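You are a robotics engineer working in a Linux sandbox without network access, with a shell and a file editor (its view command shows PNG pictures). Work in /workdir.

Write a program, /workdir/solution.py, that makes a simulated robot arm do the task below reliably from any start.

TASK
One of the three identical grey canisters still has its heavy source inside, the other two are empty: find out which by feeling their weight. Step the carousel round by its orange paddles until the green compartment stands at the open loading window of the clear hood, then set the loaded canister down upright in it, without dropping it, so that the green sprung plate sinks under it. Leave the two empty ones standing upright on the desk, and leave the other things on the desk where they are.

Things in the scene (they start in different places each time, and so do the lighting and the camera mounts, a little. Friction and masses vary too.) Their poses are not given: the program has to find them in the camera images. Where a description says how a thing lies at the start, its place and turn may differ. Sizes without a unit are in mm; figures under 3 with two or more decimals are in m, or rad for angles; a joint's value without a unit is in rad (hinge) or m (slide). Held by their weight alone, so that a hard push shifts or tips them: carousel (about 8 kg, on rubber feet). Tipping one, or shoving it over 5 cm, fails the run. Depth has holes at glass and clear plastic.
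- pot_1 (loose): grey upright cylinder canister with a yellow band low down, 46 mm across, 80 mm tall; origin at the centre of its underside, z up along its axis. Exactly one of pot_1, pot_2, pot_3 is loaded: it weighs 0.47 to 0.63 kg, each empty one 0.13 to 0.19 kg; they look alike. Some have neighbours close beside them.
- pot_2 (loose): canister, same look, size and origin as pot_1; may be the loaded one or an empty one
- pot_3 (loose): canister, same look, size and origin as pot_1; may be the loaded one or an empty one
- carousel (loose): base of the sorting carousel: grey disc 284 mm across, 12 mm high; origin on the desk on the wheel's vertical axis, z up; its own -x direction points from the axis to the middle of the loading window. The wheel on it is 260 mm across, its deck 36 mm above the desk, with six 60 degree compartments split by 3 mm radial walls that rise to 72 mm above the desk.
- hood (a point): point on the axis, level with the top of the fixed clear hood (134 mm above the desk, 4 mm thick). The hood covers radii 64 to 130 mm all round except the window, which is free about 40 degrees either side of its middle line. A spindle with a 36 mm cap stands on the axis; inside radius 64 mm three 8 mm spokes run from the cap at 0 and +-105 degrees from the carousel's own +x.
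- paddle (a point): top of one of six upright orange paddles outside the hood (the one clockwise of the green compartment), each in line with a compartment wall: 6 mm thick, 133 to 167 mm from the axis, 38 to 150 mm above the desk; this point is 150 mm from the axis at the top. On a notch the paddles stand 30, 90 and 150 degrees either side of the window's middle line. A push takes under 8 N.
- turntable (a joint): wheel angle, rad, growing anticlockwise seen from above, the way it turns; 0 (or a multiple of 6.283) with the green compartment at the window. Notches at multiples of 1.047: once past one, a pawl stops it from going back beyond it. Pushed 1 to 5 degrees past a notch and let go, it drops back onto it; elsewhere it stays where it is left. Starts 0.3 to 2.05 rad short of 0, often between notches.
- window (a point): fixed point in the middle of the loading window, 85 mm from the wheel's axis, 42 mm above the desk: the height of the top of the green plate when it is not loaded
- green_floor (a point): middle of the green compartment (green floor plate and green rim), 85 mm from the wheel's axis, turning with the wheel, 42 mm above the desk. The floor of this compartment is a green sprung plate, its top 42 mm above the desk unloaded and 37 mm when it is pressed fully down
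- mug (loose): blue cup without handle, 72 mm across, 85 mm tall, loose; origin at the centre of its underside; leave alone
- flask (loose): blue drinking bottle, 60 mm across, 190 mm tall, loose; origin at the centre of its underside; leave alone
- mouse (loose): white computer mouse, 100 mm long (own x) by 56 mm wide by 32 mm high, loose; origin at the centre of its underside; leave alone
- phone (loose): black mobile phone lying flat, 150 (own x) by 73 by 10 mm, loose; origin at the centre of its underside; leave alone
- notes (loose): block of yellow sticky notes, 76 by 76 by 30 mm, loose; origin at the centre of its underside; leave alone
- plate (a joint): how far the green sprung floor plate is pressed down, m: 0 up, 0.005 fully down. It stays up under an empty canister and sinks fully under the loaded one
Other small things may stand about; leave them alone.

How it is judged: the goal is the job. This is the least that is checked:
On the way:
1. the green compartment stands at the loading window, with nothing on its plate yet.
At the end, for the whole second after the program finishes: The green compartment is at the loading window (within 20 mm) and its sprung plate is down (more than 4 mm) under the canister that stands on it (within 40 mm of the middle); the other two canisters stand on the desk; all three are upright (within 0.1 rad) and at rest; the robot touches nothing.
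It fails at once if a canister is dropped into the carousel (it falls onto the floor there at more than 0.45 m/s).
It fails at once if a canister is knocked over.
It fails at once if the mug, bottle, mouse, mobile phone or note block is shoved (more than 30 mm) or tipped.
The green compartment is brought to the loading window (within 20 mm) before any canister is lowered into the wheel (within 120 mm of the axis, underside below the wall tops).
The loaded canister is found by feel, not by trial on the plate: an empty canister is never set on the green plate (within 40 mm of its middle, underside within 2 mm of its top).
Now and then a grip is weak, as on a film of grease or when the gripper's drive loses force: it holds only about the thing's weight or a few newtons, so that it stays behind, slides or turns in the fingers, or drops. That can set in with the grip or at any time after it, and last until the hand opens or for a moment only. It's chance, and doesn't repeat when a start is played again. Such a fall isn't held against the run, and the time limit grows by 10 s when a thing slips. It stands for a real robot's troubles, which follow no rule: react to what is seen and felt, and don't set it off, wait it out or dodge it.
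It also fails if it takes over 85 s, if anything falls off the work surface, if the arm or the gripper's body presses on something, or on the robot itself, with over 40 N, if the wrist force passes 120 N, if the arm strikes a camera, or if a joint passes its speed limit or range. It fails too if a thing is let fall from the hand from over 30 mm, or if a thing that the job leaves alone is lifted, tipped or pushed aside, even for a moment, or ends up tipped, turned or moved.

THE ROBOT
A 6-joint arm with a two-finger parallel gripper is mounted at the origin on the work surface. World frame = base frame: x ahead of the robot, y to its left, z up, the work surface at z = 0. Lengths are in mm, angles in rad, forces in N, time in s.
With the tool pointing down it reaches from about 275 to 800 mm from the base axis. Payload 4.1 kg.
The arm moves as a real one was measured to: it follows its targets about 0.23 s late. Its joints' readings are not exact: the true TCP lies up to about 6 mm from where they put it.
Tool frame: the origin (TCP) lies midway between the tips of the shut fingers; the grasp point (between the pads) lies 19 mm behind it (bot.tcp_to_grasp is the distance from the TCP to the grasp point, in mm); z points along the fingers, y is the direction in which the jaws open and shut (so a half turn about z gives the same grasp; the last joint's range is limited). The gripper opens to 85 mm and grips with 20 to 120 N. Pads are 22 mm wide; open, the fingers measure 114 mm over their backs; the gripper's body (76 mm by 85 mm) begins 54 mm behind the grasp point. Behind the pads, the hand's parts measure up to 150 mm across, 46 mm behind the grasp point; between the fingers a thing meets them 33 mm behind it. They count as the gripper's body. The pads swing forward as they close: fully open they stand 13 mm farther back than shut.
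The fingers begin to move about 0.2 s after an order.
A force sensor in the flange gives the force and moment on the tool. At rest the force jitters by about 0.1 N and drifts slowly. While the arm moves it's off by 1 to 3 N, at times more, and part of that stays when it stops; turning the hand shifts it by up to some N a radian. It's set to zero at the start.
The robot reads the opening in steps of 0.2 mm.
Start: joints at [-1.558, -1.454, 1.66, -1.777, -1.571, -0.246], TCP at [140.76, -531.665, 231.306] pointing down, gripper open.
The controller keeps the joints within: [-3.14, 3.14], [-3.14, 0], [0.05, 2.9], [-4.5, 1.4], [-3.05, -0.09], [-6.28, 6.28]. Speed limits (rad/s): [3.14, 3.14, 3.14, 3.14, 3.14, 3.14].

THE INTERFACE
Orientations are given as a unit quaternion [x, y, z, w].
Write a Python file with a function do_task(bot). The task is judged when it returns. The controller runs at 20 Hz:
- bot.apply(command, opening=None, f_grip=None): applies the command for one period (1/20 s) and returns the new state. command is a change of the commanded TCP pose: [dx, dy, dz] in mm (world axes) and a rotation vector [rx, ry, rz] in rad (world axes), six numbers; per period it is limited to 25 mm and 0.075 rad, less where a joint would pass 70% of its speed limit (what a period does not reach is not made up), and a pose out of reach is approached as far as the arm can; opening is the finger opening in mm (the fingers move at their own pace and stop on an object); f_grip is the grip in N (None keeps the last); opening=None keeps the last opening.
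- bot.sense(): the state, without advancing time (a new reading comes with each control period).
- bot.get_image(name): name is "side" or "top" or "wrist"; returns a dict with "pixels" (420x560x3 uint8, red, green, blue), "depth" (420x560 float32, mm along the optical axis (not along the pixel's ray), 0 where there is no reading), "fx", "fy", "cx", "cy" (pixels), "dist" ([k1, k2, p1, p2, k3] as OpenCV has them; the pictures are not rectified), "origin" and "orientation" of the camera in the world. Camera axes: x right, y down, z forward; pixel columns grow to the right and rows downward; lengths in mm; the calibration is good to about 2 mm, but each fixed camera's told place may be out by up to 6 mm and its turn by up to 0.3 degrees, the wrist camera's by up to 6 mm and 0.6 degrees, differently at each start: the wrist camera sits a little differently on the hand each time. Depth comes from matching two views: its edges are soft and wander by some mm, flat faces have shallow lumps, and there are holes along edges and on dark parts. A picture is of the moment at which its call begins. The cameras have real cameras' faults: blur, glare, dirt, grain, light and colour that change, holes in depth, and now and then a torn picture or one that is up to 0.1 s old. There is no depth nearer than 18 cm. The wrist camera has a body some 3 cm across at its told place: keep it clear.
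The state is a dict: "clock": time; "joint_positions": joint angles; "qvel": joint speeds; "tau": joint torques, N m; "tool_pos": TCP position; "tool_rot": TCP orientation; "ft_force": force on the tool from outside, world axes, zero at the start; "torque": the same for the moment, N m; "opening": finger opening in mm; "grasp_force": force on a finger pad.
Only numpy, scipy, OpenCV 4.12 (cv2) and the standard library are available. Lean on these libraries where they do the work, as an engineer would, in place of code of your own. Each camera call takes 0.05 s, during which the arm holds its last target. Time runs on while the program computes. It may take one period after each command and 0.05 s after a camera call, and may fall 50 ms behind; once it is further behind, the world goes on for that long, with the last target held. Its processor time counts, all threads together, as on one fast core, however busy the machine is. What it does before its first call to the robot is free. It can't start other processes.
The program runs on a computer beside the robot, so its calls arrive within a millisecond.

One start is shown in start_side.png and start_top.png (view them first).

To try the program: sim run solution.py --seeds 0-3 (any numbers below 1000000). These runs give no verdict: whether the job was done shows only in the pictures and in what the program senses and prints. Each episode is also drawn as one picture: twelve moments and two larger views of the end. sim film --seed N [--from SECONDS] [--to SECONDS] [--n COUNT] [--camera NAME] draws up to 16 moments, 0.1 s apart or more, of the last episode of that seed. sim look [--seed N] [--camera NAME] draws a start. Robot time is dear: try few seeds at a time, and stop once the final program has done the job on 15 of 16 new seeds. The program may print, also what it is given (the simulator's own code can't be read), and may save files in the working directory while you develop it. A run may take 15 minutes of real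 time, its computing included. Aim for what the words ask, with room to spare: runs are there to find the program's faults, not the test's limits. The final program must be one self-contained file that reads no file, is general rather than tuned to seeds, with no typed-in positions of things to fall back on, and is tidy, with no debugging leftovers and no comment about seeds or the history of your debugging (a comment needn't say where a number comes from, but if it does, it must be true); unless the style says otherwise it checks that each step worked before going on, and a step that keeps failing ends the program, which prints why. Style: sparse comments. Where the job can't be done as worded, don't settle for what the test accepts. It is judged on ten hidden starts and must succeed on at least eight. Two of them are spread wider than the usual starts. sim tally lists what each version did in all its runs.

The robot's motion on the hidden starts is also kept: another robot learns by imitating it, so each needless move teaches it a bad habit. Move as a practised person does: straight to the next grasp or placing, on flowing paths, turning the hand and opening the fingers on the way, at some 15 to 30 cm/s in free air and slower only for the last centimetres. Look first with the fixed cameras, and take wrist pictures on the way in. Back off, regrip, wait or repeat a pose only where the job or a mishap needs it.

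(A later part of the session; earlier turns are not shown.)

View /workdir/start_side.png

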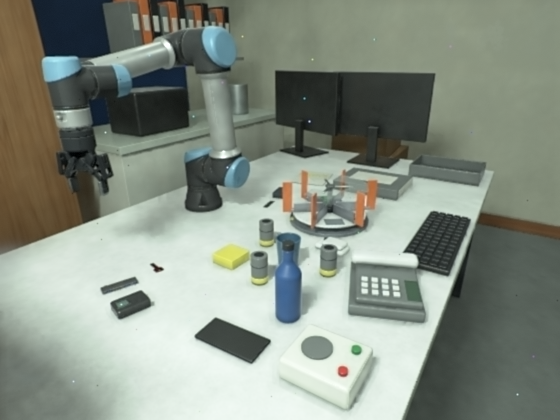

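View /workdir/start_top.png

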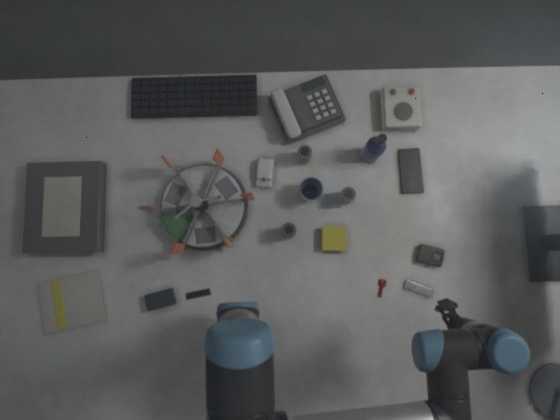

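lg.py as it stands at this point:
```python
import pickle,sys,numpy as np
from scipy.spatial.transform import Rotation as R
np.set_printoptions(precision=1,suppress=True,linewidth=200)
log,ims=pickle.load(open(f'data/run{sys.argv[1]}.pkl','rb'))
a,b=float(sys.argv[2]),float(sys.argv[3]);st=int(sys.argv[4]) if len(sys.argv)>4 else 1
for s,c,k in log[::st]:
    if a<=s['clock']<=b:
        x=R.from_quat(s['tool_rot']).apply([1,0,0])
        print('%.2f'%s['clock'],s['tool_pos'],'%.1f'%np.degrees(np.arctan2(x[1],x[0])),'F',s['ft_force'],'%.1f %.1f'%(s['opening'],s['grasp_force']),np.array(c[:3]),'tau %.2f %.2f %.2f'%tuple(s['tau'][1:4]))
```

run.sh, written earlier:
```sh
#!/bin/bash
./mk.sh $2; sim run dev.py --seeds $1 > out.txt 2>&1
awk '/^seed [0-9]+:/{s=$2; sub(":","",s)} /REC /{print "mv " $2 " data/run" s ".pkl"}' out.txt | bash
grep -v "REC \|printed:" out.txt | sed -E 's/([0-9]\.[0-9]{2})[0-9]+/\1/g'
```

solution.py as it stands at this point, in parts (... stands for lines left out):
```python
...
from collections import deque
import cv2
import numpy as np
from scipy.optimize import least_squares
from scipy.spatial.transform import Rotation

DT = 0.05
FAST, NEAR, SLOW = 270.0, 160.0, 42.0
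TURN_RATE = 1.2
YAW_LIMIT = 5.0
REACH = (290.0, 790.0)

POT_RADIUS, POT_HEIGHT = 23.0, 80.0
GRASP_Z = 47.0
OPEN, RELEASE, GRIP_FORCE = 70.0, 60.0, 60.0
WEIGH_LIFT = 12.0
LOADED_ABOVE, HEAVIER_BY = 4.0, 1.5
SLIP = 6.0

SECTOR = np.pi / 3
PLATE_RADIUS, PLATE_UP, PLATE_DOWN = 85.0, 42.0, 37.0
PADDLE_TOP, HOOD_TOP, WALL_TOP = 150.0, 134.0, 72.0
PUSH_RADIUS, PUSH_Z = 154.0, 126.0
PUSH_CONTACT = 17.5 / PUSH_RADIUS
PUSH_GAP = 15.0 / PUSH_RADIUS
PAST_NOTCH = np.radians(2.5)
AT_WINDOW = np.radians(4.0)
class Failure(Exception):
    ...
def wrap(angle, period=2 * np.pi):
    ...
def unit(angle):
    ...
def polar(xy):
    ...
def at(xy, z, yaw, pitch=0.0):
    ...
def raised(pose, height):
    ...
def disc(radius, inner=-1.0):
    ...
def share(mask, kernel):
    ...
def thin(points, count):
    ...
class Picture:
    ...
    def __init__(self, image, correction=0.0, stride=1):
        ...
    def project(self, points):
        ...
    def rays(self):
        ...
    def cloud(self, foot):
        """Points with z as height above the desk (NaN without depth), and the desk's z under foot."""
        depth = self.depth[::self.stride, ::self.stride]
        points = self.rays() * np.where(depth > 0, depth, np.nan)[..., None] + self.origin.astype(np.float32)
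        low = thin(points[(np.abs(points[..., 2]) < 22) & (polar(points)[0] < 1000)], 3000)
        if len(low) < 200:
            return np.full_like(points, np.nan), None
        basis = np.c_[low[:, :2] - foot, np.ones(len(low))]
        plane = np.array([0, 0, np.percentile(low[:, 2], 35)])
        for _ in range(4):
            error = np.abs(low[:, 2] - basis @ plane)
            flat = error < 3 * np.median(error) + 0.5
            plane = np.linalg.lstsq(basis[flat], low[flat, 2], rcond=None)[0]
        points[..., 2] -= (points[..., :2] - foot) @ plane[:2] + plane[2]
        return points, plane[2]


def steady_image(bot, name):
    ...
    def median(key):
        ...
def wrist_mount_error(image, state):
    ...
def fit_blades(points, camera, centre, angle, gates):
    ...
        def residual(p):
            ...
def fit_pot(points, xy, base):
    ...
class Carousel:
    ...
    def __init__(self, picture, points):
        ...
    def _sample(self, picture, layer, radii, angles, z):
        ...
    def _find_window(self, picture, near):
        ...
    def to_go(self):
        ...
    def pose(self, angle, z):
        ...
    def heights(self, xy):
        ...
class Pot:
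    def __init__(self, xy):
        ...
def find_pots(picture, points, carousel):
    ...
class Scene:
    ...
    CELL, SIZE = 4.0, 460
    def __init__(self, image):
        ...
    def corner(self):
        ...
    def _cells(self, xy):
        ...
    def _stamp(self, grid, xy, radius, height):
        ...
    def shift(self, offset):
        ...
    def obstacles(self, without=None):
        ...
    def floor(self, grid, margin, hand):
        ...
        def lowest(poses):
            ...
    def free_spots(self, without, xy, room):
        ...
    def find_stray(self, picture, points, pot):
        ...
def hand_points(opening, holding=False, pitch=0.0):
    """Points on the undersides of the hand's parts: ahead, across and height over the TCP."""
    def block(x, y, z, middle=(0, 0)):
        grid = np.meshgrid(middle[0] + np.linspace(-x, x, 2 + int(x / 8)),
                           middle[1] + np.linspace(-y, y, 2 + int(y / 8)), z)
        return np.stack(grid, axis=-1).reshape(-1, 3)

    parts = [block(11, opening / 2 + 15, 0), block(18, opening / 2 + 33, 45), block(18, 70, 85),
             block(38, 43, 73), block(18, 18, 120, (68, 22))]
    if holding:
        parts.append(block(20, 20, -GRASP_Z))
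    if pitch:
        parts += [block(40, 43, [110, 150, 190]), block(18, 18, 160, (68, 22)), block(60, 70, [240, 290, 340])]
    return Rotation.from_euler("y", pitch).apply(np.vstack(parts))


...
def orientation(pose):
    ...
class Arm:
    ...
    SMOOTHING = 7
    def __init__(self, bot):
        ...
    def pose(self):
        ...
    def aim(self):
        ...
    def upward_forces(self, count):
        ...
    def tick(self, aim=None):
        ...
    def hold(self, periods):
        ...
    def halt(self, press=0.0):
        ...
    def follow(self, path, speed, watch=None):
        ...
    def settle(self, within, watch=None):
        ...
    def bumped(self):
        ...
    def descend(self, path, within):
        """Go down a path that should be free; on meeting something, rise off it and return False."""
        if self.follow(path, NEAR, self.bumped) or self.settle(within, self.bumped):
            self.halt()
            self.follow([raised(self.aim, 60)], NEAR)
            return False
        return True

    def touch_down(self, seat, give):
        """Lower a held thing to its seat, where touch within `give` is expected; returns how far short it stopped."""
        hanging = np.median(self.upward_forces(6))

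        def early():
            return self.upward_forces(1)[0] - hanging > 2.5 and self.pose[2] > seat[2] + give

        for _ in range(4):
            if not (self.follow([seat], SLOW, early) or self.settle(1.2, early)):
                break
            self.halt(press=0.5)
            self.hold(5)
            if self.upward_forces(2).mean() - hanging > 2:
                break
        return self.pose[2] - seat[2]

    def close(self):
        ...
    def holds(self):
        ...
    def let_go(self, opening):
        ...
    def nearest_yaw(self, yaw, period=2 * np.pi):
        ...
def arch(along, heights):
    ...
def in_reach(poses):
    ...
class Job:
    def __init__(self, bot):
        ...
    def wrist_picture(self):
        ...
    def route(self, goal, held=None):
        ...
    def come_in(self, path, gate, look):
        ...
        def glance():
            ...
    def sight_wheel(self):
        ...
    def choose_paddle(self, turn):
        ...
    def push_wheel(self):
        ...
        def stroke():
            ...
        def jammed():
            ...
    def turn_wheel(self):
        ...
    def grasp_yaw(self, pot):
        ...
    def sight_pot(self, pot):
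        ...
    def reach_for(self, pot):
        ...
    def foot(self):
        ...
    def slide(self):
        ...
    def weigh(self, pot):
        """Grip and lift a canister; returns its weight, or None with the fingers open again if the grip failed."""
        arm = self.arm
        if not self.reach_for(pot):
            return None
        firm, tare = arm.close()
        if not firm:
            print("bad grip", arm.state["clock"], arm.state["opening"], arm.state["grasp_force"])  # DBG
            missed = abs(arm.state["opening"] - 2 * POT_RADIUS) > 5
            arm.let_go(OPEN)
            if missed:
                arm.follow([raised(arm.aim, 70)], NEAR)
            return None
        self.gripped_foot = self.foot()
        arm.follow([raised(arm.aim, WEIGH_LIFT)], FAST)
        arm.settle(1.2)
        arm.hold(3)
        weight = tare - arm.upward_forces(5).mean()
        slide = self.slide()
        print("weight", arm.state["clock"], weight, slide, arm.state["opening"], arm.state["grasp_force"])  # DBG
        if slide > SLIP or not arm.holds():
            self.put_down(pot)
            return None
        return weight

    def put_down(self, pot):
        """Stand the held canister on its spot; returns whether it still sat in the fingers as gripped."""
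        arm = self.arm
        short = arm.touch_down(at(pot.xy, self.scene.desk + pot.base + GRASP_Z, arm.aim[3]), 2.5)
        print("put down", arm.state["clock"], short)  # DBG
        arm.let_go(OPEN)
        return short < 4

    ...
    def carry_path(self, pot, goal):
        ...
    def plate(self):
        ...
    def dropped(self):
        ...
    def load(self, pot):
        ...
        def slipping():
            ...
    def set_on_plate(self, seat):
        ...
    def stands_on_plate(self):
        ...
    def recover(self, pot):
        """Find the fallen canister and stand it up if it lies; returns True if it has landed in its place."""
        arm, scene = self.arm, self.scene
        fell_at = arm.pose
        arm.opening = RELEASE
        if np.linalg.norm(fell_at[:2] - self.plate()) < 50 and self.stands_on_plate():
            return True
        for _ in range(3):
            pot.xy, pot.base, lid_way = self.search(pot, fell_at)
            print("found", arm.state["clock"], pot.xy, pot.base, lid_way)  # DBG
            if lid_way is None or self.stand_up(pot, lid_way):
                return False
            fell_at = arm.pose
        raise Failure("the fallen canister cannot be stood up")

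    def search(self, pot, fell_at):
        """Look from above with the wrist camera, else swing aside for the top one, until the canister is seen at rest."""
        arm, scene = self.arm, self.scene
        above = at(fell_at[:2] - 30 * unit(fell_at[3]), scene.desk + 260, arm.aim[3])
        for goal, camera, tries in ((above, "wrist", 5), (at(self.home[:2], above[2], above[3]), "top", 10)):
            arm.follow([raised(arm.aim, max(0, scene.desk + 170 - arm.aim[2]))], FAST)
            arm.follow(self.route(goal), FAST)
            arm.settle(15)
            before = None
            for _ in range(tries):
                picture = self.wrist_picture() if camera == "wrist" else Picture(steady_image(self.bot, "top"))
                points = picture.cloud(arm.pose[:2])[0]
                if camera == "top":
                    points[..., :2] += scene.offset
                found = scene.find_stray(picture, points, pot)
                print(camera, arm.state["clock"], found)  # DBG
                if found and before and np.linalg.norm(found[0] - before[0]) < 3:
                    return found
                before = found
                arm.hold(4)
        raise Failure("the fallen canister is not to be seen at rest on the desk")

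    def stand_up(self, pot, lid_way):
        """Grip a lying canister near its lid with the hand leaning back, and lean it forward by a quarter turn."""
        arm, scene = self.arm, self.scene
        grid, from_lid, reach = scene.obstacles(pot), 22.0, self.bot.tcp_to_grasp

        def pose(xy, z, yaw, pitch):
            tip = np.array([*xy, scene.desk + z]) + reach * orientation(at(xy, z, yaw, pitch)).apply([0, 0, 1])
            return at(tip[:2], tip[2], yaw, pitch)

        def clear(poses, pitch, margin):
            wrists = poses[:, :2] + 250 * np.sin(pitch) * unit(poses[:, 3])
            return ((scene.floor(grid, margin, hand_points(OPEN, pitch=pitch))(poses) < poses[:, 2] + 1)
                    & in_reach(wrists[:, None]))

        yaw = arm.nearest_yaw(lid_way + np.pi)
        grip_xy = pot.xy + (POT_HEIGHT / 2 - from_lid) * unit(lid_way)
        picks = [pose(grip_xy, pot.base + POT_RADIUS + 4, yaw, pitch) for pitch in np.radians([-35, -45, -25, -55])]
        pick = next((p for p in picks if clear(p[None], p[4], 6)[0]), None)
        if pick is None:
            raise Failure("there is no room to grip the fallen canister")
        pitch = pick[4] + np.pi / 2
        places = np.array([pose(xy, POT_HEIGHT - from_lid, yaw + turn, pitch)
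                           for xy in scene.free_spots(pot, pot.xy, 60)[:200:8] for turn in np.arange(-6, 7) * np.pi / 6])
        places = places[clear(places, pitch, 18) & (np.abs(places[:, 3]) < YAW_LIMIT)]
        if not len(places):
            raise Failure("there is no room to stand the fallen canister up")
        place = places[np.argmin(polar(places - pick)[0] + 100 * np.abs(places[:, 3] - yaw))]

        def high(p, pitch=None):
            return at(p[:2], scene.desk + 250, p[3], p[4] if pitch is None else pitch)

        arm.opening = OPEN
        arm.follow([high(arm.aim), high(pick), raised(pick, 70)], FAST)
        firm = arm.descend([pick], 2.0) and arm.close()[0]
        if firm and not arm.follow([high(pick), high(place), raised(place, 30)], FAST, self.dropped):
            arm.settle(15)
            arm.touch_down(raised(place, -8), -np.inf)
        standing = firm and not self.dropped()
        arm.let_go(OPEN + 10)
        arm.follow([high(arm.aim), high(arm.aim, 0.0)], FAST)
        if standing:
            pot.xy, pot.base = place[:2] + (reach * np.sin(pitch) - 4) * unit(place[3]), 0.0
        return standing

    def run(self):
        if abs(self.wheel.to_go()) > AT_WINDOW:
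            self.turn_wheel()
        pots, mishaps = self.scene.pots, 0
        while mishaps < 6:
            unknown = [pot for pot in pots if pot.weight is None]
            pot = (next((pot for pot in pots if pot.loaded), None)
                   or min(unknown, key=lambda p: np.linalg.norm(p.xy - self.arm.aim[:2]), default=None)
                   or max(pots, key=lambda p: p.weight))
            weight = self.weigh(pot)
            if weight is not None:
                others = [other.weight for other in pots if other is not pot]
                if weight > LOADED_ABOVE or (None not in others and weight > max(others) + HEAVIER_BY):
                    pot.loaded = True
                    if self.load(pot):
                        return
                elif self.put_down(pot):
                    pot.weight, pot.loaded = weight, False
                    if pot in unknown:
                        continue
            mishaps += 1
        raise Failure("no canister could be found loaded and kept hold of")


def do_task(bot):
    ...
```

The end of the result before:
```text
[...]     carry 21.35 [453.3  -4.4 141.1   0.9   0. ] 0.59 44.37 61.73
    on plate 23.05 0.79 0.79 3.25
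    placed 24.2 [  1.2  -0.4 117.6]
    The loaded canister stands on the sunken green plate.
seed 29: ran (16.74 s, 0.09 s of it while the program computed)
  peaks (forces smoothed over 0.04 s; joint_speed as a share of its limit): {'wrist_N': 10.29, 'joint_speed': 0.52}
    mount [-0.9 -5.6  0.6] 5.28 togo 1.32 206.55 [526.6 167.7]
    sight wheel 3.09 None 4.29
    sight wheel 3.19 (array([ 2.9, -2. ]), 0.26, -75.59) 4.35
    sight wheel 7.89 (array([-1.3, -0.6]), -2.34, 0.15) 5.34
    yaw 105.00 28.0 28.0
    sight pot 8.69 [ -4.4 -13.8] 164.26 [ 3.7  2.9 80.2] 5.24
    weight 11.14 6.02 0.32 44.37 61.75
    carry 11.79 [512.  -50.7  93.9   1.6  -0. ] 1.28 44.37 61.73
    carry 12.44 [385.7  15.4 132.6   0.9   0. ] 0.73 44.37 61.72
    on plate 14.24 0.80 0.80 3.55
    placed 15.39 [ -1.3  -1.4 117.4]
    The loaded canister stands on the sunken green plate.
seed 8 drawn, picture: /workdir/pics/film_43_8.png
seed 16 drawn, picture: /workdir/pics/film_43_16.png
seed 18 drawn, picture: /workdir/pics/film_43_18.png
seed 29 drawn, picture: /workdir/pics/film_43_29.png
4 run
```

```bash
cd /workdir; cat > inj_drop.py <<'E'

_tick=Arm.tick; _load=Job.load
_st={'t0':None}
def _l(self,pot):
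    if _st['t0'] is None: _st['t0']=self.arm.state['clock']
    return _load(self,pot)
def _t(self,aim=None):
    o=self.opening
    if _st['t0'] is not None and 1.2<self.state['clock']-_st['t0']<1.42: self.opening=52.0
    _tick(self,aim); self.opening=o
Arm.tick=_t; Job.load=_l
E
cat > inj_lie.py <<'E'

_load=Job.load
_st={'n':0}
def _l(self,pot):
    _st['n']+=1
    if _st['n']>1: return _load(self,pot)
    arm=self.arm
    xy=self.scene.free_spots(pot,np.array([390.,-80]),95)[0]
    arm.follow(self.route(at(xy,200,arm.aim[3]),pot),FAST)
    arm.follow([at(xy,200,arm.aim[3],-1.0),at(xy,60,arm.aim[3],-1.0)],FAST); arm.settle(2)
    arm.let_go(80); arm.hold(6); arm.follow([raised(arm.aim,120),at(xy,190,arm.aim[3])],FAST); arm.settle(10)
    return self.recover(pot)
Job.load=_l
E
./run.sh 29,18 inj_drop.py | grep -v "sight wheel\|mount";  cp pics/film_*_29.png /tmp/ ; ./run.sh 5,16 inj_lie.py | grep -v "sight wheel\|mount"
```

```text
seed 29: ran (15.73 s, 0.08 s of it while the program computed)
  peaks (forces smoothed over 0.04 s; joint_speed as a share of its limit): {'wrist_N': 11.62, 'joint_speed': 0.52}
    yaw 105.00 28.0 28.0
    sight pot 8.63 [ -4.4 -13.9] 163.95 [ 4.   2.7 80.2] 4.91
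    weight 11.08 6.39 0.02 44.37 61.78
    carry 11.73 [512.2 -51.   93.6   1.6  -0. ] 0.36 44.37 61.71
    carry 12.38 [385.8  15.3 132.3   0.9   0. ] 0.71 44.37 61.72
    DROPPED 12.83
    wrist 13.88 None
    wrist 14.13 (array([293.4,  61. ]), 0.0, 3.09)
    wrist 14.38 (array([292.4,  61.4]), 0.0, 3.07)
    found 14.38 [292.4  61.4] 0.0 3.07
    Stopped: there is no room to grip the fallen canister.
seed 18: ran (20.89 s, 0.09 s of it while the program computed)
  peaks (forces smoothed over 0.04 s; joint_speed as a share of its limit): {'wrist_N': 11.16, 'joint_speed': 0.54}
    yaw 90.0 28.0 28.0
    sight pot 9.54 [ -9. -10.] 163.63 [ 3.1 -0.9 80.5] 3.87
    weight 11.99 5.73 0.89 44.37 61.66
    carry 12.64 [468.9 -25.9  90.5   1.3  -0. ] 0.69 44.37 61.63
    carry 13.29 [373.4  69.8 129.2   0.7   0. ] 0.40 44.37 61.65
    DROPPED 13.74
    wrist 14.79 None
    wrist 15.04 None
    wrist 15.29 None
    wrist 15.54 None
    wrist 15.79 None
    top 19.09 (array([300.8,  81.8]), 0.0, 3.53)
    top 19.44 (array([301. ,  82.1]), 0.24, 3.52)
    found 19.44 [301.   82.1] 0.24 3.52
    Stopped: there is no room to grip the fallen canister.
seed 18 drawn, picture: /workdir/pics/film_45_18.png
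seed 29 drawn, picture: /workdir/pics/film_45_29.png
2 run
seed 5: ran (34.94 s, 0.09 s of it while the program computed)
  peaks (forces smoothed over 0.04 s; joint_speed as a share of its limit): {'wrist_N': 23.91, 'joint_speed': 0.57}
    yaw 97.49 28.0 28.0
    sight pot 8.69 [ -0.4 -13.8] 154.55 [ 1.6  3.1 79.9] 5.92
    weight 11.14 5.93 1.45 44.37 61.78
    wrist 16.74 (array([390. , -83.7]), 0.0, 4.81)
    wrist 16.99 (array([390.2, -83.4]), 0.0, 4.83)
    found 16.99 [390.2 -83.4] 0.0 4.83
    yaw 97.50 28.0 28.0
    sight pot 26.29 [-1.  12.6] 252.31 [ 1.3 -4.  79.9] 5.36
    weight 29.24 6.53 2.83 44.37 61.76
    carry 29.89 [387.  -45.8  89.7   1.5  -0. ] 0.82 44.37 61.72
    carry 30.54 [384.2  84.2 127.6   0.8   0. ] 3.72 44.37 61.74
    on plate 32.44 0.79 0.79 3.01
    placed 33.59 [ -1.6  -2.2 117. ]
    The loaded canister stands on the sunken green plate.
seed 16: ran (39.53 s, 0.08 s of it while the program computed)
  peaks (forces smoothed over 0.04 s; joint_speed as a share of its limit): {'wrist_N': 53.59, 'joint_speed': 0.39}
    yaw 82.49 12.0 12.0
    sight pot 7.68 [  1.  -10.5] 165.98 [ 4.6  2.  80.5] 4.23
    weight 10.08 2.04 0.01 44.37 61.20
    put down 10.88 1.18
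    yaw 82.49 28.0 28.0
    sight pot 12.43 [  4.2 -13.6] 147.08 [-2.2 -0.1 80.6] 4.90
    weight 14.88 6.23 0.62 44.37 61.79
    wrist 20.98 (array([303.5, -57.2]), 0.0, 4.58)
    wrist 21.23 (array([303.5, -57. ]), 0.0, 4.58)
    found 21.23 [303.5 -57. ] 0.0 4.58
    yaw 112.50 28.0 28.0
    sight pot 31.13 [-3.1 12.3] 251.24 [ 4.1 -3.7 80.5] 2.87
    weight 34.03 6.38 2.34 44.37 61.77
    carry 34.68 [309.8  46.1  96.7   2.2  -0. ] 0.70 44.37 61.75
    carry 35.33 [363.7  65.9 147.4   2.9  -0. ] 0.37 44.37 61.73
    on plate 37.03 0.78 0.78 2.61
    placed 38.18 [ -1.2   2.3 117.7]
    The loaded canister stands on the sunken green plate.
seed 5 drawn, picture: /workdir/pics/film_47_5.png
seed 16 drawn, picture: /workdir/pics/film_47_16.png
2 run
```

```bash
cd /workdir; sim film --seed 16 --from 21 --to 31 --n 16; python3 lg.py 16 21 31 2 | cut -c1-70 | awk 'NR%2==0 || ($1>27.5 && $1<29.3)'; python3 lg.py 29 12.2 13.3 | cut -c1-70
```

View /workdir/pics/film_45_29.png

```text
picture: /workdir/pics/part_0_16.png
21.23 [297.  -80.9 263.2] 82.5 F [ 1.2  8.5 -0.1] 60.0 0.0 [0. 0. 0.] 
21.48 [296.9 -81.2 263.7] 82.5 F [ 0.8  8.6 -0.1] 60.0 0.0 [ 0.3  0.8 
21.68 [297.2 -79.1 259.1] 82.6 F [1.2 9.6 1. ] 70.0 0.0 [0.6 1.7 0. ] 
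21.88 [298.  -73.7 254.2] 82.7 F [ 0.6 10.   2. ] 70.0 0.0 [ 0.5  1.4 
22.08 [300.1 -68.2 247.3] 82.7 F [1.1 8.2 3.7] 70.0 0.0 [  0.1   0.4 -
22.28 [302.3 -66.2 220.4] 82.6 F [1.4 9.8 4.1] 70.0 0.0 [  0.    0.  -
22.48 [303.3 -66.1 173.3] 82.6 F [0.1 7.9 4.5] 70.0 0.0 [  0.    0.  -
22.68 [303.5 -66.  121.9] 82.6 F [0.7 8.6 3.7] 70.0 0.0 [ 0.   0.  -9.
22.88 [303.3 -65.6  78.6] 82.6 F [1.9 9.1 3.3] 70.0 0.0 [ 0.   0.  -7.
23.08 [303.  -65.1  45.4] 82.6 F [1.  8.5 2.5] 70.0 0.0 [ 0.   0.  -3.
23.28 [302.7 -64.5  25. ] 82.6 F [1.6 7.9 4.2] 70.0 0.0 [0. 0. 0.] tau
23.48 [302.5 -64.3  18.3] 82.6 F [1.2 8.7 3.7] 70.0 0.0 [0. 0. 0.] tau
23.68 [302.5 -64.3  16.9] 82.6 F [1.9 8.5 3.6] 70.0 0.0 [0. 0. 0.] tau
23.88 [302.7 -64.3  16.8] 82.6 F [-1.6  7.7 23.5] 44.2 59.0 [0. 0. 0.]
24.08 [302.5 -64.3  17.3] 82.6 F [ 0.9  9.  -3. ] 43.9 61.5 [0.  0.  5
24.28 [302.4 -64.3  30.6] 82.6 F [ 1.6  9.1 -3.9] 43.9 61.5 [ 0.   0. 
24.48 [303.  -65.3  67.9] 82.6 F [ 0.7  8.  -5.3] 43.9 61.5 [ 0.   0. 
24.68 [303.5 -66.1 118.1] 82.6 F [ 1.6  9.9 -2.9] 43.9 61.5 [ 0.   0. 
24.88 [303.5 -66.2 171.5] 82.6 F [ 0.3  7.7 -2.3] 43.9 61.5 [-0.   0.7
25.08 [303.3 -64.5 219.5] 83.1 F [ 1.6  8.8 -2.5] 43.9 61.5 [-0.2  2.6
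25.28 [302.  -56.3 245. ] 85.4 F [-0.3  8.4 -2.5] 43.9 61.5 [-0.2  3.4
25.48 [300.  -43.4 250.9] 89.3 F [ 0.5  7.8 -4.1] 43.9 61.6 [-0.2  3.4
25.68 [298.4 -30.3 251.6] 93.6 F [ 0.4  7.5 -4.9] 43.9 61.7 [-0.2  3.4
25.88 [297.2 -17.4 251.5] 98.1 F [ 0.4  7.8 -5.6] 43.9 61.7 [-0.2  3.4
26.08 [296.3  -4.5 251.4] 102.4 F [-0.6  7.2 -7.1] 43.9 61.7 [-0.2  3.
26.28 [295.6   8.3 251.3] 106.7 F [ 0.3  5.1 -6.7] 43.9 61.8 [-0.2  2.
26.48 [295.8  20.3 244.4] 110.4 F [ 0.1  6.5 -6.5] 43.9 61.9 [ -0.    
26.68 [297.1  27.8 214.8] 112.1 F [-0.3  6.2 -7.1] 43.9 61.9 [  0.    
26.88 [298.   30.1 166.8] 112.6 F [ 1.2  5.9 -6.5] 43.9 61.9 [  0.    
27.08 [297.7  30.4 118.6] 112.7 F [ 0.8  5.5 -9.4] 43.9 61.9 [ 0.   0.
27.28 [296.3  29.8  91. ] 112.8 F [-0.5  5.6 -9.2] 43.9 61.9 [ 0.   0.
27.48 [295.7  29.6  82.8] 112.7 F [ 0.4  5.5 -8.3] 43.9 61.9 [ 0.   0.
27.58 [295.6  29.5  80.3] 112.7 F [-0.1  5.5 -7.6] 43.9 61.9 [ 0.   0.
27.68 [295.6  29.5  77.4] 112.7 F [ 0.   5.4 -7.5] 43.9 61.9 [ 0.   0.
27.78 [295.6  29.5  73.8] 112.7 F [ 0.   2.9 -5.8] 43.9 61.7 [ 0.   0.
27.88 [295.5  29.5  70.4] 112.7 F [ 0.7  5.1 -8.4] 43.9 62.8 [0. 0. 0.
27.98 [295.4  29.5  70.8] 112.7 F [ 0.5  5.4 -7.9] 43.9 62.8 [0. 0. 0.
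28.08 [295.4  29.5  71.8] 112.7 F [ 0.5  5.3 -8.2] 43.9 62.8 [0. 0. 0.
28.18 [295.4  29.5  72.4] 112.7 F [ 0.2  5.1 -8.1] 43.9 62.8 [ 0.  -0.
28.28 [295.4  29.6  72.4] 112.7 F [-0.   5.7 -8. ] 43.9 62.8 [ 0.  -0.
28.38 [295.4  29.6  71.5] 112.7 F [ 0.3  5.6 -7.9] 43.9 62.8 [ 0.  -0.
28.48 [295.4  29.6  69.6] 112.7 F [-0.5  5.5 -7.4] 43.9 62.8 [ 0.  -0.
28.58 [295.4  29.5  66.7] 112.7 F [ 0.3  5.5 -8.1] 43.9 62.8 [ 0.  -0.
28.68 [295.5  29.5  63.1] 112.7 F [-0.2  5.7 -7.6] 43.9 62.8 [ 0.  -0.
28.78 [295.5  29.5  59.2] 112.7 F [ 0.5  5.2 -7.3] 43.9 62.8 [ 0.  -0.
28.88 [295.5  29.5  55.1] 112.7 F [-0.5  5.  -7.8] 43.9 62.8 [ 0.  -0.
28.98 [296.9  29.   53.7] 112.3 F [-9.7 10.1 46.7] 43.9 66.8 [ 0.3 -0.
29.08 [297.6  28.8  53.8] 112.1 F [-8.5  8.4 44.4] 43.9 66.5 [0. 0. 0.
29.18 [297.3  29.   54. ] 112.1 F [ 3.9  2.1 18.8] 43.9 64.1 [0. 0. 0.
29.28 [297.   29.1  54.2] 112.2 F [ 3.4  4.4 10.2] 43.9 63.8 [0. 0. 0.
29.48 [296.3  29.3  53.8] 112.5 F [-0.9  5.4 -2.2] 49.7 0.0 [0. 0. 0.]
29.68 [296.1  29.3  54.3] 112.6 F [-0.2  5.3 -2.8] 78.0 0.0 [0.  0.  5
29.88 [296.3  29.3  67.6] 112.6 F [ 0.5  6.1 -3.3] 80.1 0.0 [ 0.   0. 
30.08 [297.7  30.  104.7] 112.6 F [ 0.7  5.4 -4.3] 80.1 0.0 [ 0.   0. 
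30.28 [298.8  30.4 154.7] 112.5 F [ 0.4  4.1 -4. ] 80.1 0.0 [ 0.   0. 
30.48 [298.8  30.4 205.8] 112.5 F [-1.   5.5 -2.1] 80.1 0.0 [0.  0.  5
30.68 [297.6  29.5 239.6] 112.6 F [ 0.2  4.9 -2.5] 80.1 0.0 [0. 0. 0.]
30.88 [295.7  27.8 249.6] 112.6 F [-1.5  6.5 -1.3] 80.1 0.0 [0. 0. 0.]
12.23 [409.8  -9.3 124.6] 61.9 F [-11.9  -5.   -4.8] 44.4 61.7 [-5.1 1
12.28 [400.5  -1.9 127.2] 58.5 F [-12.3  -5.   -5.8] 44.4 61.7 [-2.6 1
12.33 [392.3   6.3 129.8] 55.1 F [-13.6  -3.8  -6.8] 44.4 61.7 [ 0.1 1
12.38 [385.8  15.3 132.3] 51.6 F [-13.3  -3.4  -6.3] 44.4 61.7 [ 2.8 1
12.48 [378.1  33.9 137.2] 45.0 F [-12.7  -0.2  -4.7] 44.4 61.7 [ 5.4 1
12.53 [376.6  42.  139.3] 42.3 F [-12.5  -0.    0.1] 50.2 0.0 [7.5 9.9
12.58 [376.9  49.9 141.4] 39.7 F [-11.9  -1.   -0.5] 52.0 0.0 [9.1 9.1
12.63 [379.1  58.2 143.4] 37.2 F [-11.1  -2.1  -0.8] 52.0 0.0 [10.2  8
12.68 [383.2  66.5 145.3] 34.9 F [-11.6  -1.6  -0.5] 52.0 0.0 [10.9  7
12.73 [389.1  74.8 147.2] 32.9 F [-12.2  -0.7  -0.4] 52.0 0.0 [ 9.7  6
12.78 [396.3  82.9 148.7] 31.2 F [-11.    0.5  -0.4] 46.2 0.0 [ 8.3  5
12.83 [404.3  90.6 149.7] 29.9 F [-10.4  -0.8  -0.9] 38.8 0.0 [ 6.7  3
12.88 [412.5  97.7 149.9] 28.9 F [-10.   -0.9  -0.8] 31.2 0.0 [ 5.1  2
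12.93 [420.4 104.  149.3] 28.2 F [-11.    0.5   0.2] 23.6 0.0 [3.4 1.9
12.98 [427.5 109.5 148.4] 27.7 F [-11.3   0.2  -1.2] 16.3 0.0 [1.7 0.9
13.03 [433.6 114.  147.8] 27.4 F [-11.    0.7  -0.6] 8.7 0.0 [-0.1 -0.
13.08 [438.5 117.6 148.1] 27.2 F [-10.4  -0.5   0.2] 14.7 0.0 [-1.2 -0
13.13 [442.1 120.1 149.6] 27.0 F [-10.1   0.1  -1.3] 22.1 0.0 [-2.4 -1
13.18 [444.3 121.8 152.7] 26.9 F [-10.7   0.4  -1.6] 29.4 0.0 [-3.5 -2
13.23 [445.2 122.4 157.5] 26.8 F [-10.5   0.5  -1.7] 37.0 0.0 [-4.6 -3
13.28 [445.1 122.1 164.2] 26.8 F [-10.3   0.2  -0.8] 44.4 0.0 [-5.8 -4
```

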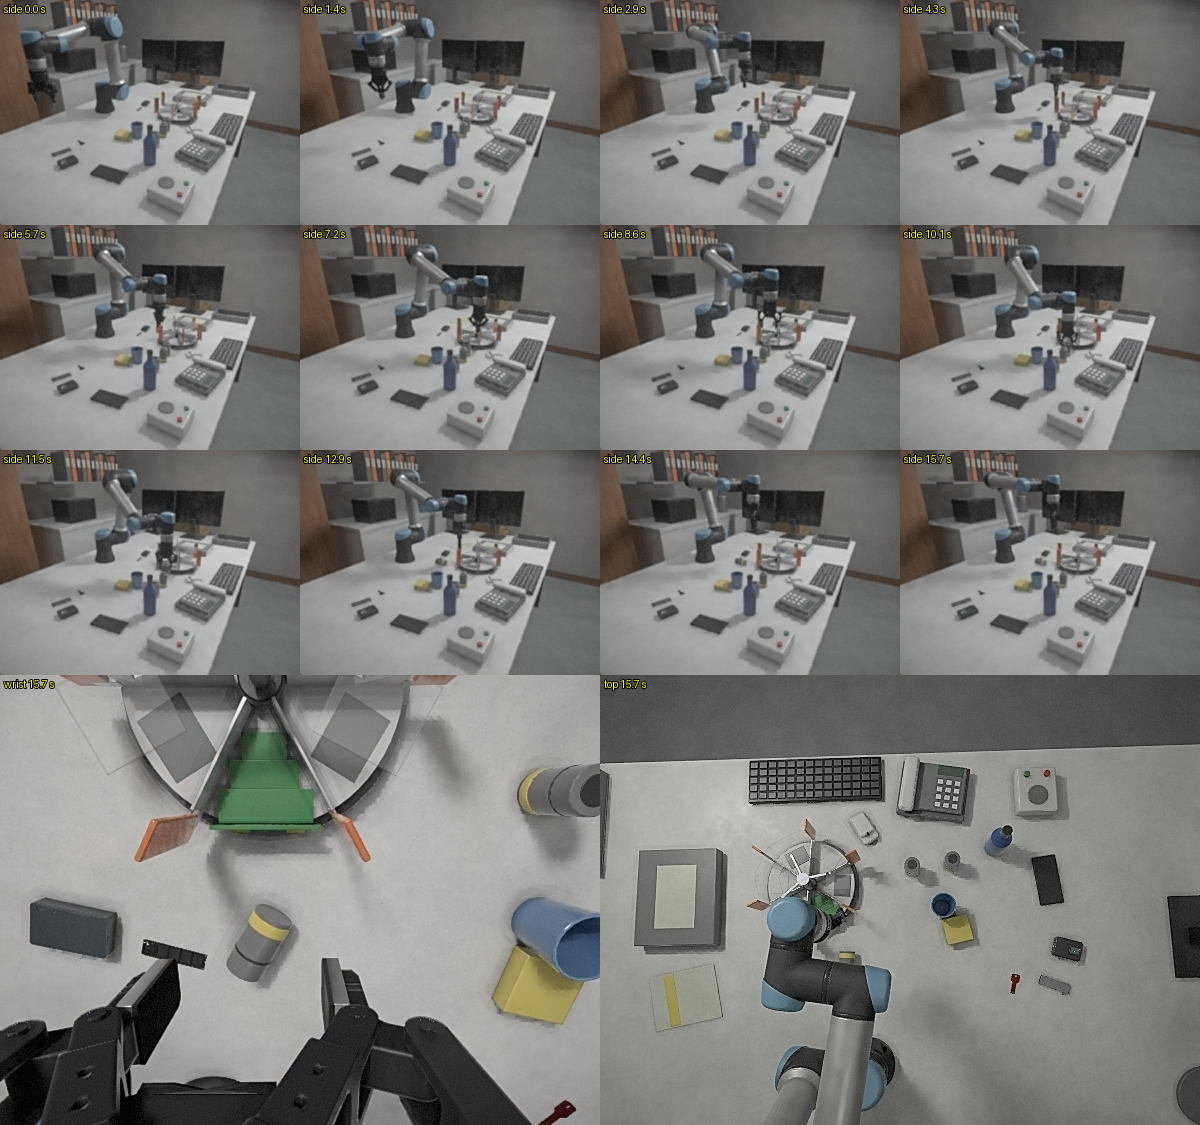

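```bash
cd /workdir; python3 - <<'E'
s=open('solution.py').read()
def rep(a,b):
    global s
    assert a in s,a
    s=s.replace(a,b)
a=s.index("    def stand_up(self");b=s.index("    def run(self):")
s=s[:a]+'''    def leaning(self, xy, z, yaw, pitch):
        """The pose that has its grasp point at xy, z above the desk."""
        ahead = self.bot.tcp_to_grasp * np.array([*(-np.sin(pitch) * unit(yaw)), -np.cos(pitch)])
        return at(xy + ahead[:2], self.scene.desk + z + ahead[2], yaw, pitch)

    def have_room(self, pot, poses, margin):
        """Which of these poses, all of one pitch, are in reach with the hand and the wrist clear."""
        scene, grid, poses = self.scene, self.scene.obstacles(pot), np.reshape(poses, (-1, 5))
        if not len(poses):
            return np.zeros(0, bool)
        pitch = poses[0, 4]
        hand_clear = scene.floor(grid, margin, hand_points(OPEN, pitch=pitch))(poses) < poses[:, 2] + 1
        back = np.c_[np.sin(pitch) * unit(poses[:, 3]), np.full(len(poses), np.cos(pitch))]
        outer = poses[:, :3] + WRIST_BEHIND * back
        r, a = polar(outer)
        side = np.c_[unit(a - np.arcsin(np.minimum(1, WRIST_ASIDE / r)) + np.pi / 2), np.zeros(len(poses))]
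        link = np.cross(back, side)
        inner = outer + WRIST_LINK * link / np.linalg.norm(link, axis=1, keepdims=True)
        joints = np.stack([outer, inner, inner - WRIST_ASIDE * side], axis=1)
        under = scene.floor(grid, 70, np.zeros((1, 3)))(np.dstack([joints, np.zeros(joints.shape[:2])]))
        return (hand_clear & np.all(under < joints[..., 2] - 65, axis=1)
                & (r > REACH[0] - 15) & (r < REACH[1]) & (np.abs(poses[:, 3]) < YAW_LIMIT))

    def transfer(self, pick, place):
        """Pick a canister up and set it down, turning high up; returns whether it got there."""
        arm = self.arm

        def high(pose, lean=1.0):
            return at(pose[:2], self.scene.desk + 240, pose[3], lean * pose[4])

        arm.opening = OPEN
        arm.follow([high(arm.aim), high(pick), raised(pick, 70)], FAST)
        firm = arm.descend([pick], 2.0) and arm.close()[0]
        if firm and not arm.follow([high(pick), high(place), raised(place, 25)], FAST, self.dropped):
            arm.settle(8)
            arm.touch_down(raised(place, -8), 0.0, SLOW / 2)
        arrived = firm and not self.dropped()
        arm.let_go(OPEN + 10)
        arm.follow([high(arm.aim), high(arm.aim, 0.0)], FAST)
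        return arrived

    def stand_up(self, pot, lid_way):
        """Grip a lying canister near its lid, leaning back, and lean forward a quarter turn; True if it stands.

        If it lies the wrong way for that, it is only laid down afresh at a better place and heading.
        """
        arm, from_lid, grip_z = self.arm, 22.0, POT_RADIUS + 4
        spots = thin(self.scene.free_spots(pot, pot.xy, 60)[:600], 50)
        options = [(xy, turn) for xy in spots for turn in np.arange(-6, 7) * np.pi / 6]
        trips = np.array([np.linalg.norm(xy - pot.xy) + 100 * abs(turn) for xy, turn in options])

        def by_the_lid(xy, base, way, pitch):
            grip = xy + (POT_HEIGHT / 2 - from_lid) * unit(way)
            return self.leaning(grip, base + grip_z, arm.nearest_yaw(way + np.pi), pitch)

        for pitch in np.radians([-35, -45, -55]):
            pick = by_the_lid(pot.xy, pot.base, lid_way, pitch)
            if self.have_room(pot, pick, 6)[0]:
                places = [self.leaning(xy, POT_HEIGHT - from_lid, pick[3] + turn, pitch + np.pi / 2) for xy, turn in options]
                free = self.have_room(pot, places, 18)
                if free.any():
                    best = np.argmin(np.where(free, trips, np.inf))
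                    pot.xy, pot.base = options[best][0] - 4 * unit(places[best][3]), 0.0
                    return self.transfer(pick, places[best])

        better = self.have_room(pot, [by_the_lid(xy, 0, lid_way + turn, np.radians(-35)) for xy, turn in options], 26)
        for yaw in sorted(arm.nearest_yaw(lid_way + np.array([0, np.pi])), key=lambda y: abs(y - arm.aim[3])):
            pick = self.leaning(pot.xy, pot.base + grip_z, yaw, 0.0)
            places = [self.leaning(xy, grip_z, yaw + turn, 0.0) for xy, turn in options]
            free = better & self.have_room(pot, places, 12)
            if self.have_room(pot, pick, 4)[0] and free.any():
                self.transfer(pick, places[np.argmin(np.where(free, trips, np.inf))])
                return False
        raise Failure("there is no room to pick up the fallen canister")

'''+s[b:]
rep("REACH = (290.0, 790.0)\n","REACH = (290.0, 790.0)\nWRIST_BEHIND, WRIST_LINK, WRIST_ASIDE = 273.0, 100.0, 133.0\n")
rep("parts += [block(40, 43, [110, 150, 190]), block(18, 18, 160, (68, 22)), block(60, 70, [240, 290, 340])]","parts += [block(42, 43, [110, 150, 190, 230]), block(18, 18, 160, (68, 22))]")
rep("def touch_down(self, seat, give):","def touch_down(self, seat, give, speed=SLOW):")
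rep("self.follow([seat], SLOW, early)","self.follow([seat], speed, early)")
rep("""        arm, scene = self.arm, self.scene
        fell_at = arm.pose
        arm.opening = RELEASE
        if np.linalg.norm(fell_at[:2] - self.plate()) < 50""","""        arm = self.arm
        fell_at, arm.opening = arm.history[-4]["tool_pos"][:2], RELEASE
        if np.linalg.norm(fell_at - self.plate()) < 50""")
rep("""        for _ in range(3):
            pot.xy, pot.base, lid_way""","""        for _ in range(4):
            pot.xy, pot.base, lid_way""")
rep("            fell_at = arm.pose\n","            fell_at = arm.aim[:2]\n")
rep("above = at(fell_at[:2] - 30 * unit(fell_at[3]), scene.desk + 260, arm.aim[3])","r, a = polar(fell_at - 30 * unit(arm.aim[3]))\n        above = at(np.clip(r, *REACH) * unit(a), scene.desk + 260, arm.aim[3])")
open('solution.py','w').write(s)
E
./run.sh 29,18,8,2 inj_drop.py | grep -v "sight wheel\|mount\|yaw\|sight pot"
```

```text
seed 29: ran (42.47 s, 0.17 s of it while the program computed)
  peaks (forces smoothed over 0.04 s; joint_speed as a share of its limit): {'wrist_N': 69.22, 'joint_speed': 0.52}
    weight 11.14 6.02 0.32 44.37 61.75
    carry 11.79 [512.  -50.7  93.9   1.6  -0. ] 1.28 44.37 61.73
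    carry 12.44 [385.7  15.4 132.6   0.9   0. ] 0.73 44.37 61.72
    DROPPED 12.89
    wrist 13.99 (array([295.1,  67.8]), 0.0, 3.14)
    wrist 14.24 (array([292.1,  68.7]), 0.0, 3.12)
    wrist 14.49 (array([293.7,  67.9]), 0.0, 3.14)
    found 14.49 [293.7  67.9] 0.0 3.14
    wrist 23.76 (array([297.8,  65.6]), 0.0, 2.09)
    wrist 24.01 (array([298.5,  64.6]), 0.0, 2.09)
    found 24.01 [298.5  64.6] 0.0 2.09
    weight 36.91 5.25 0.74 44.37 61.75
    carry 37.56 [311.5  72.6  91.9  -0.8   0. ] 0.57 44.37 61.72
    carry 38.21 [370.5  89.9 141.7  -0.1   0. ] 0.02 44.37 61.71
    on plate 39.96 0.84 0.84 3.24
    placed 41.11 [ -1.7  -1.1 117.4]
    The loaded canister stands on the sunken green plate.
seed 18: ran (42.07 s, 0.17 s of it while the program computed)
  peaks (forces smoothed over 0.04 s; joint_speed as a share of its limit): {'wrist_N': 45.18, 'joint_speed': 0.54}
    weight 11.98 5.64 1.46 44.37 61.66
    carry 12.63 [468.8 -25.7  90.5   1.3  -0. ] 0.83 44.37 61.62
    carry 13.28 [373.3  70.  127.8   0.7   0. ] 0.54 44.37 61.65
    DROPPED 13.73
    wrist 14.88 (array([304.5,  88.3]), 0.0, 3.55)
    wrist 15.13 (array([301.3,  86.7]), 0.0, 3.54)
    wrist 15.38 (array([300.5,  86.6]), 0.0, 3.54)
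    found 15.38 [300.5  86.6] 0.0 3.54
    wrist 23.81 (array([294.6,  83.3]), 0.0, 4.58)
    wrist 24.06 (array([294. ,  82.9]), 0.0, 4.58)
    found 24.06 [294.   82.9] 0.0 4.58
    weight 36.66 4.97 0.46 44.37 61.65
    carry 37.31 [313.6  95.4  92.    1.2   0. ] 1.61 44.37 61.64
    carry 37.96 [390.2 138.7 142.1   0.5   0. ] 0.33 44.37 61.64
    on plate 39.56 0.81 0.81 3.37
    placed 40.71 [ -0.9  -1.  117.7]
    The loaded canister stands on the sunken green plate.
seed 8: ran (31.1 s, 0.15 s of it while the program computed)
  peaks (forces smoothed over 0.04 s; joint_speed as a share of its limit): {'wrist_N': 8.98, 'joint_speed': 0.33}
    weight 10.18 2.16 0.56 44.6 61.21
    put down 11.03 0.76
    weight 14.68 2.42 0.42 44.37 61.17
    put down 15.53 0.76
    weight 19.33 5.76 1.79 44.37 61.74
    carry 19.98 [ 594.5 -278.5   87.2    1.7   -0. ] 1.01 44.37 61.72
    carry 20.63 [ 506.3 -151.9  116.     1.3   -0. ] 0.36 44.37 61.72
    SLIPPING 20.83
    DROPPED 21.08
    wrist 22.28 (array([ 484.7, -101.1]), 0.0, None)
    wrist 22.53 (array([ 486. , -100.8]), 0.0, None)
    found 22.53 [ 486.  -100.8] 0.0 None
    weight 25.63 6.27 0.93 44.37 61.75
    carry 26.28 [453.  -88.   98.    0.9   0. ] 0.13 44.37 61.75
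    carry 26.93 [432.4  28.7 140.    0.8   0. ] 0.19 44.37 61.72
    on plate 28.53 0.77 0.77 3.29
    placed 29.68 [  1.   -1.5 117.7]
    The loaded canister stands on the sunken green plate.
seed 2: ran (44.55 s, 0.1 s of it while the program computed)
  peaks (forces smoothed over 0.04 s; joint_speed as a share of its limit): {'wrist_N': 56.1, 'joint_speed': 0.58}
    weight 11.2 2.19 0.90 44.37 61.23
    put down 12.0 1.10
    weight 16.0 2.05 0.43 44.37 61.26
    put down 16.8 1.11
    weight 20.8 6.20 2.45 44.37 61.76
    carry 21.45 [ 386.8 -156.6   85.5    2.2   -0. ] 1.19 44.37 61.76
    carry 22.1 [355.8  -3.7 112.1   2.6  -0. ] 0.57 44.37 61.75
    SLIPPING 22.3
    DROPPED 22.55
    wrist 23.75 (array([310.8, 124.7]), 0.0, 2.13)
    wrist 24.0 (array([310.5, 124.8]), 0.0, 2.11)
    found 24.0 [310.5 124.8] 0.0 2.11
    weight 39.45 6.15 1.61 44.37 61.84
    carry 40.1 [339.7 155.1  96.9  -0.8   0. ] 0.09 44.37 61.85
    on plate 42.05 0.82 0.82 2.77
    placed 43.2 [ -2.3  -1.5 117.4]
    The loaded canister stands on the sunken green plate.
seed 2 drawn, picture: /workdir/pics/film_51_2.png
seed 8 drawn, picture: /workdir/pics/film_51_8.png
seed 18 drawn, picture: /workdir/pics/film_51_18.png
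seed 29 drawn, picture: /workdir/pics/film_51_29.png
4 run
```

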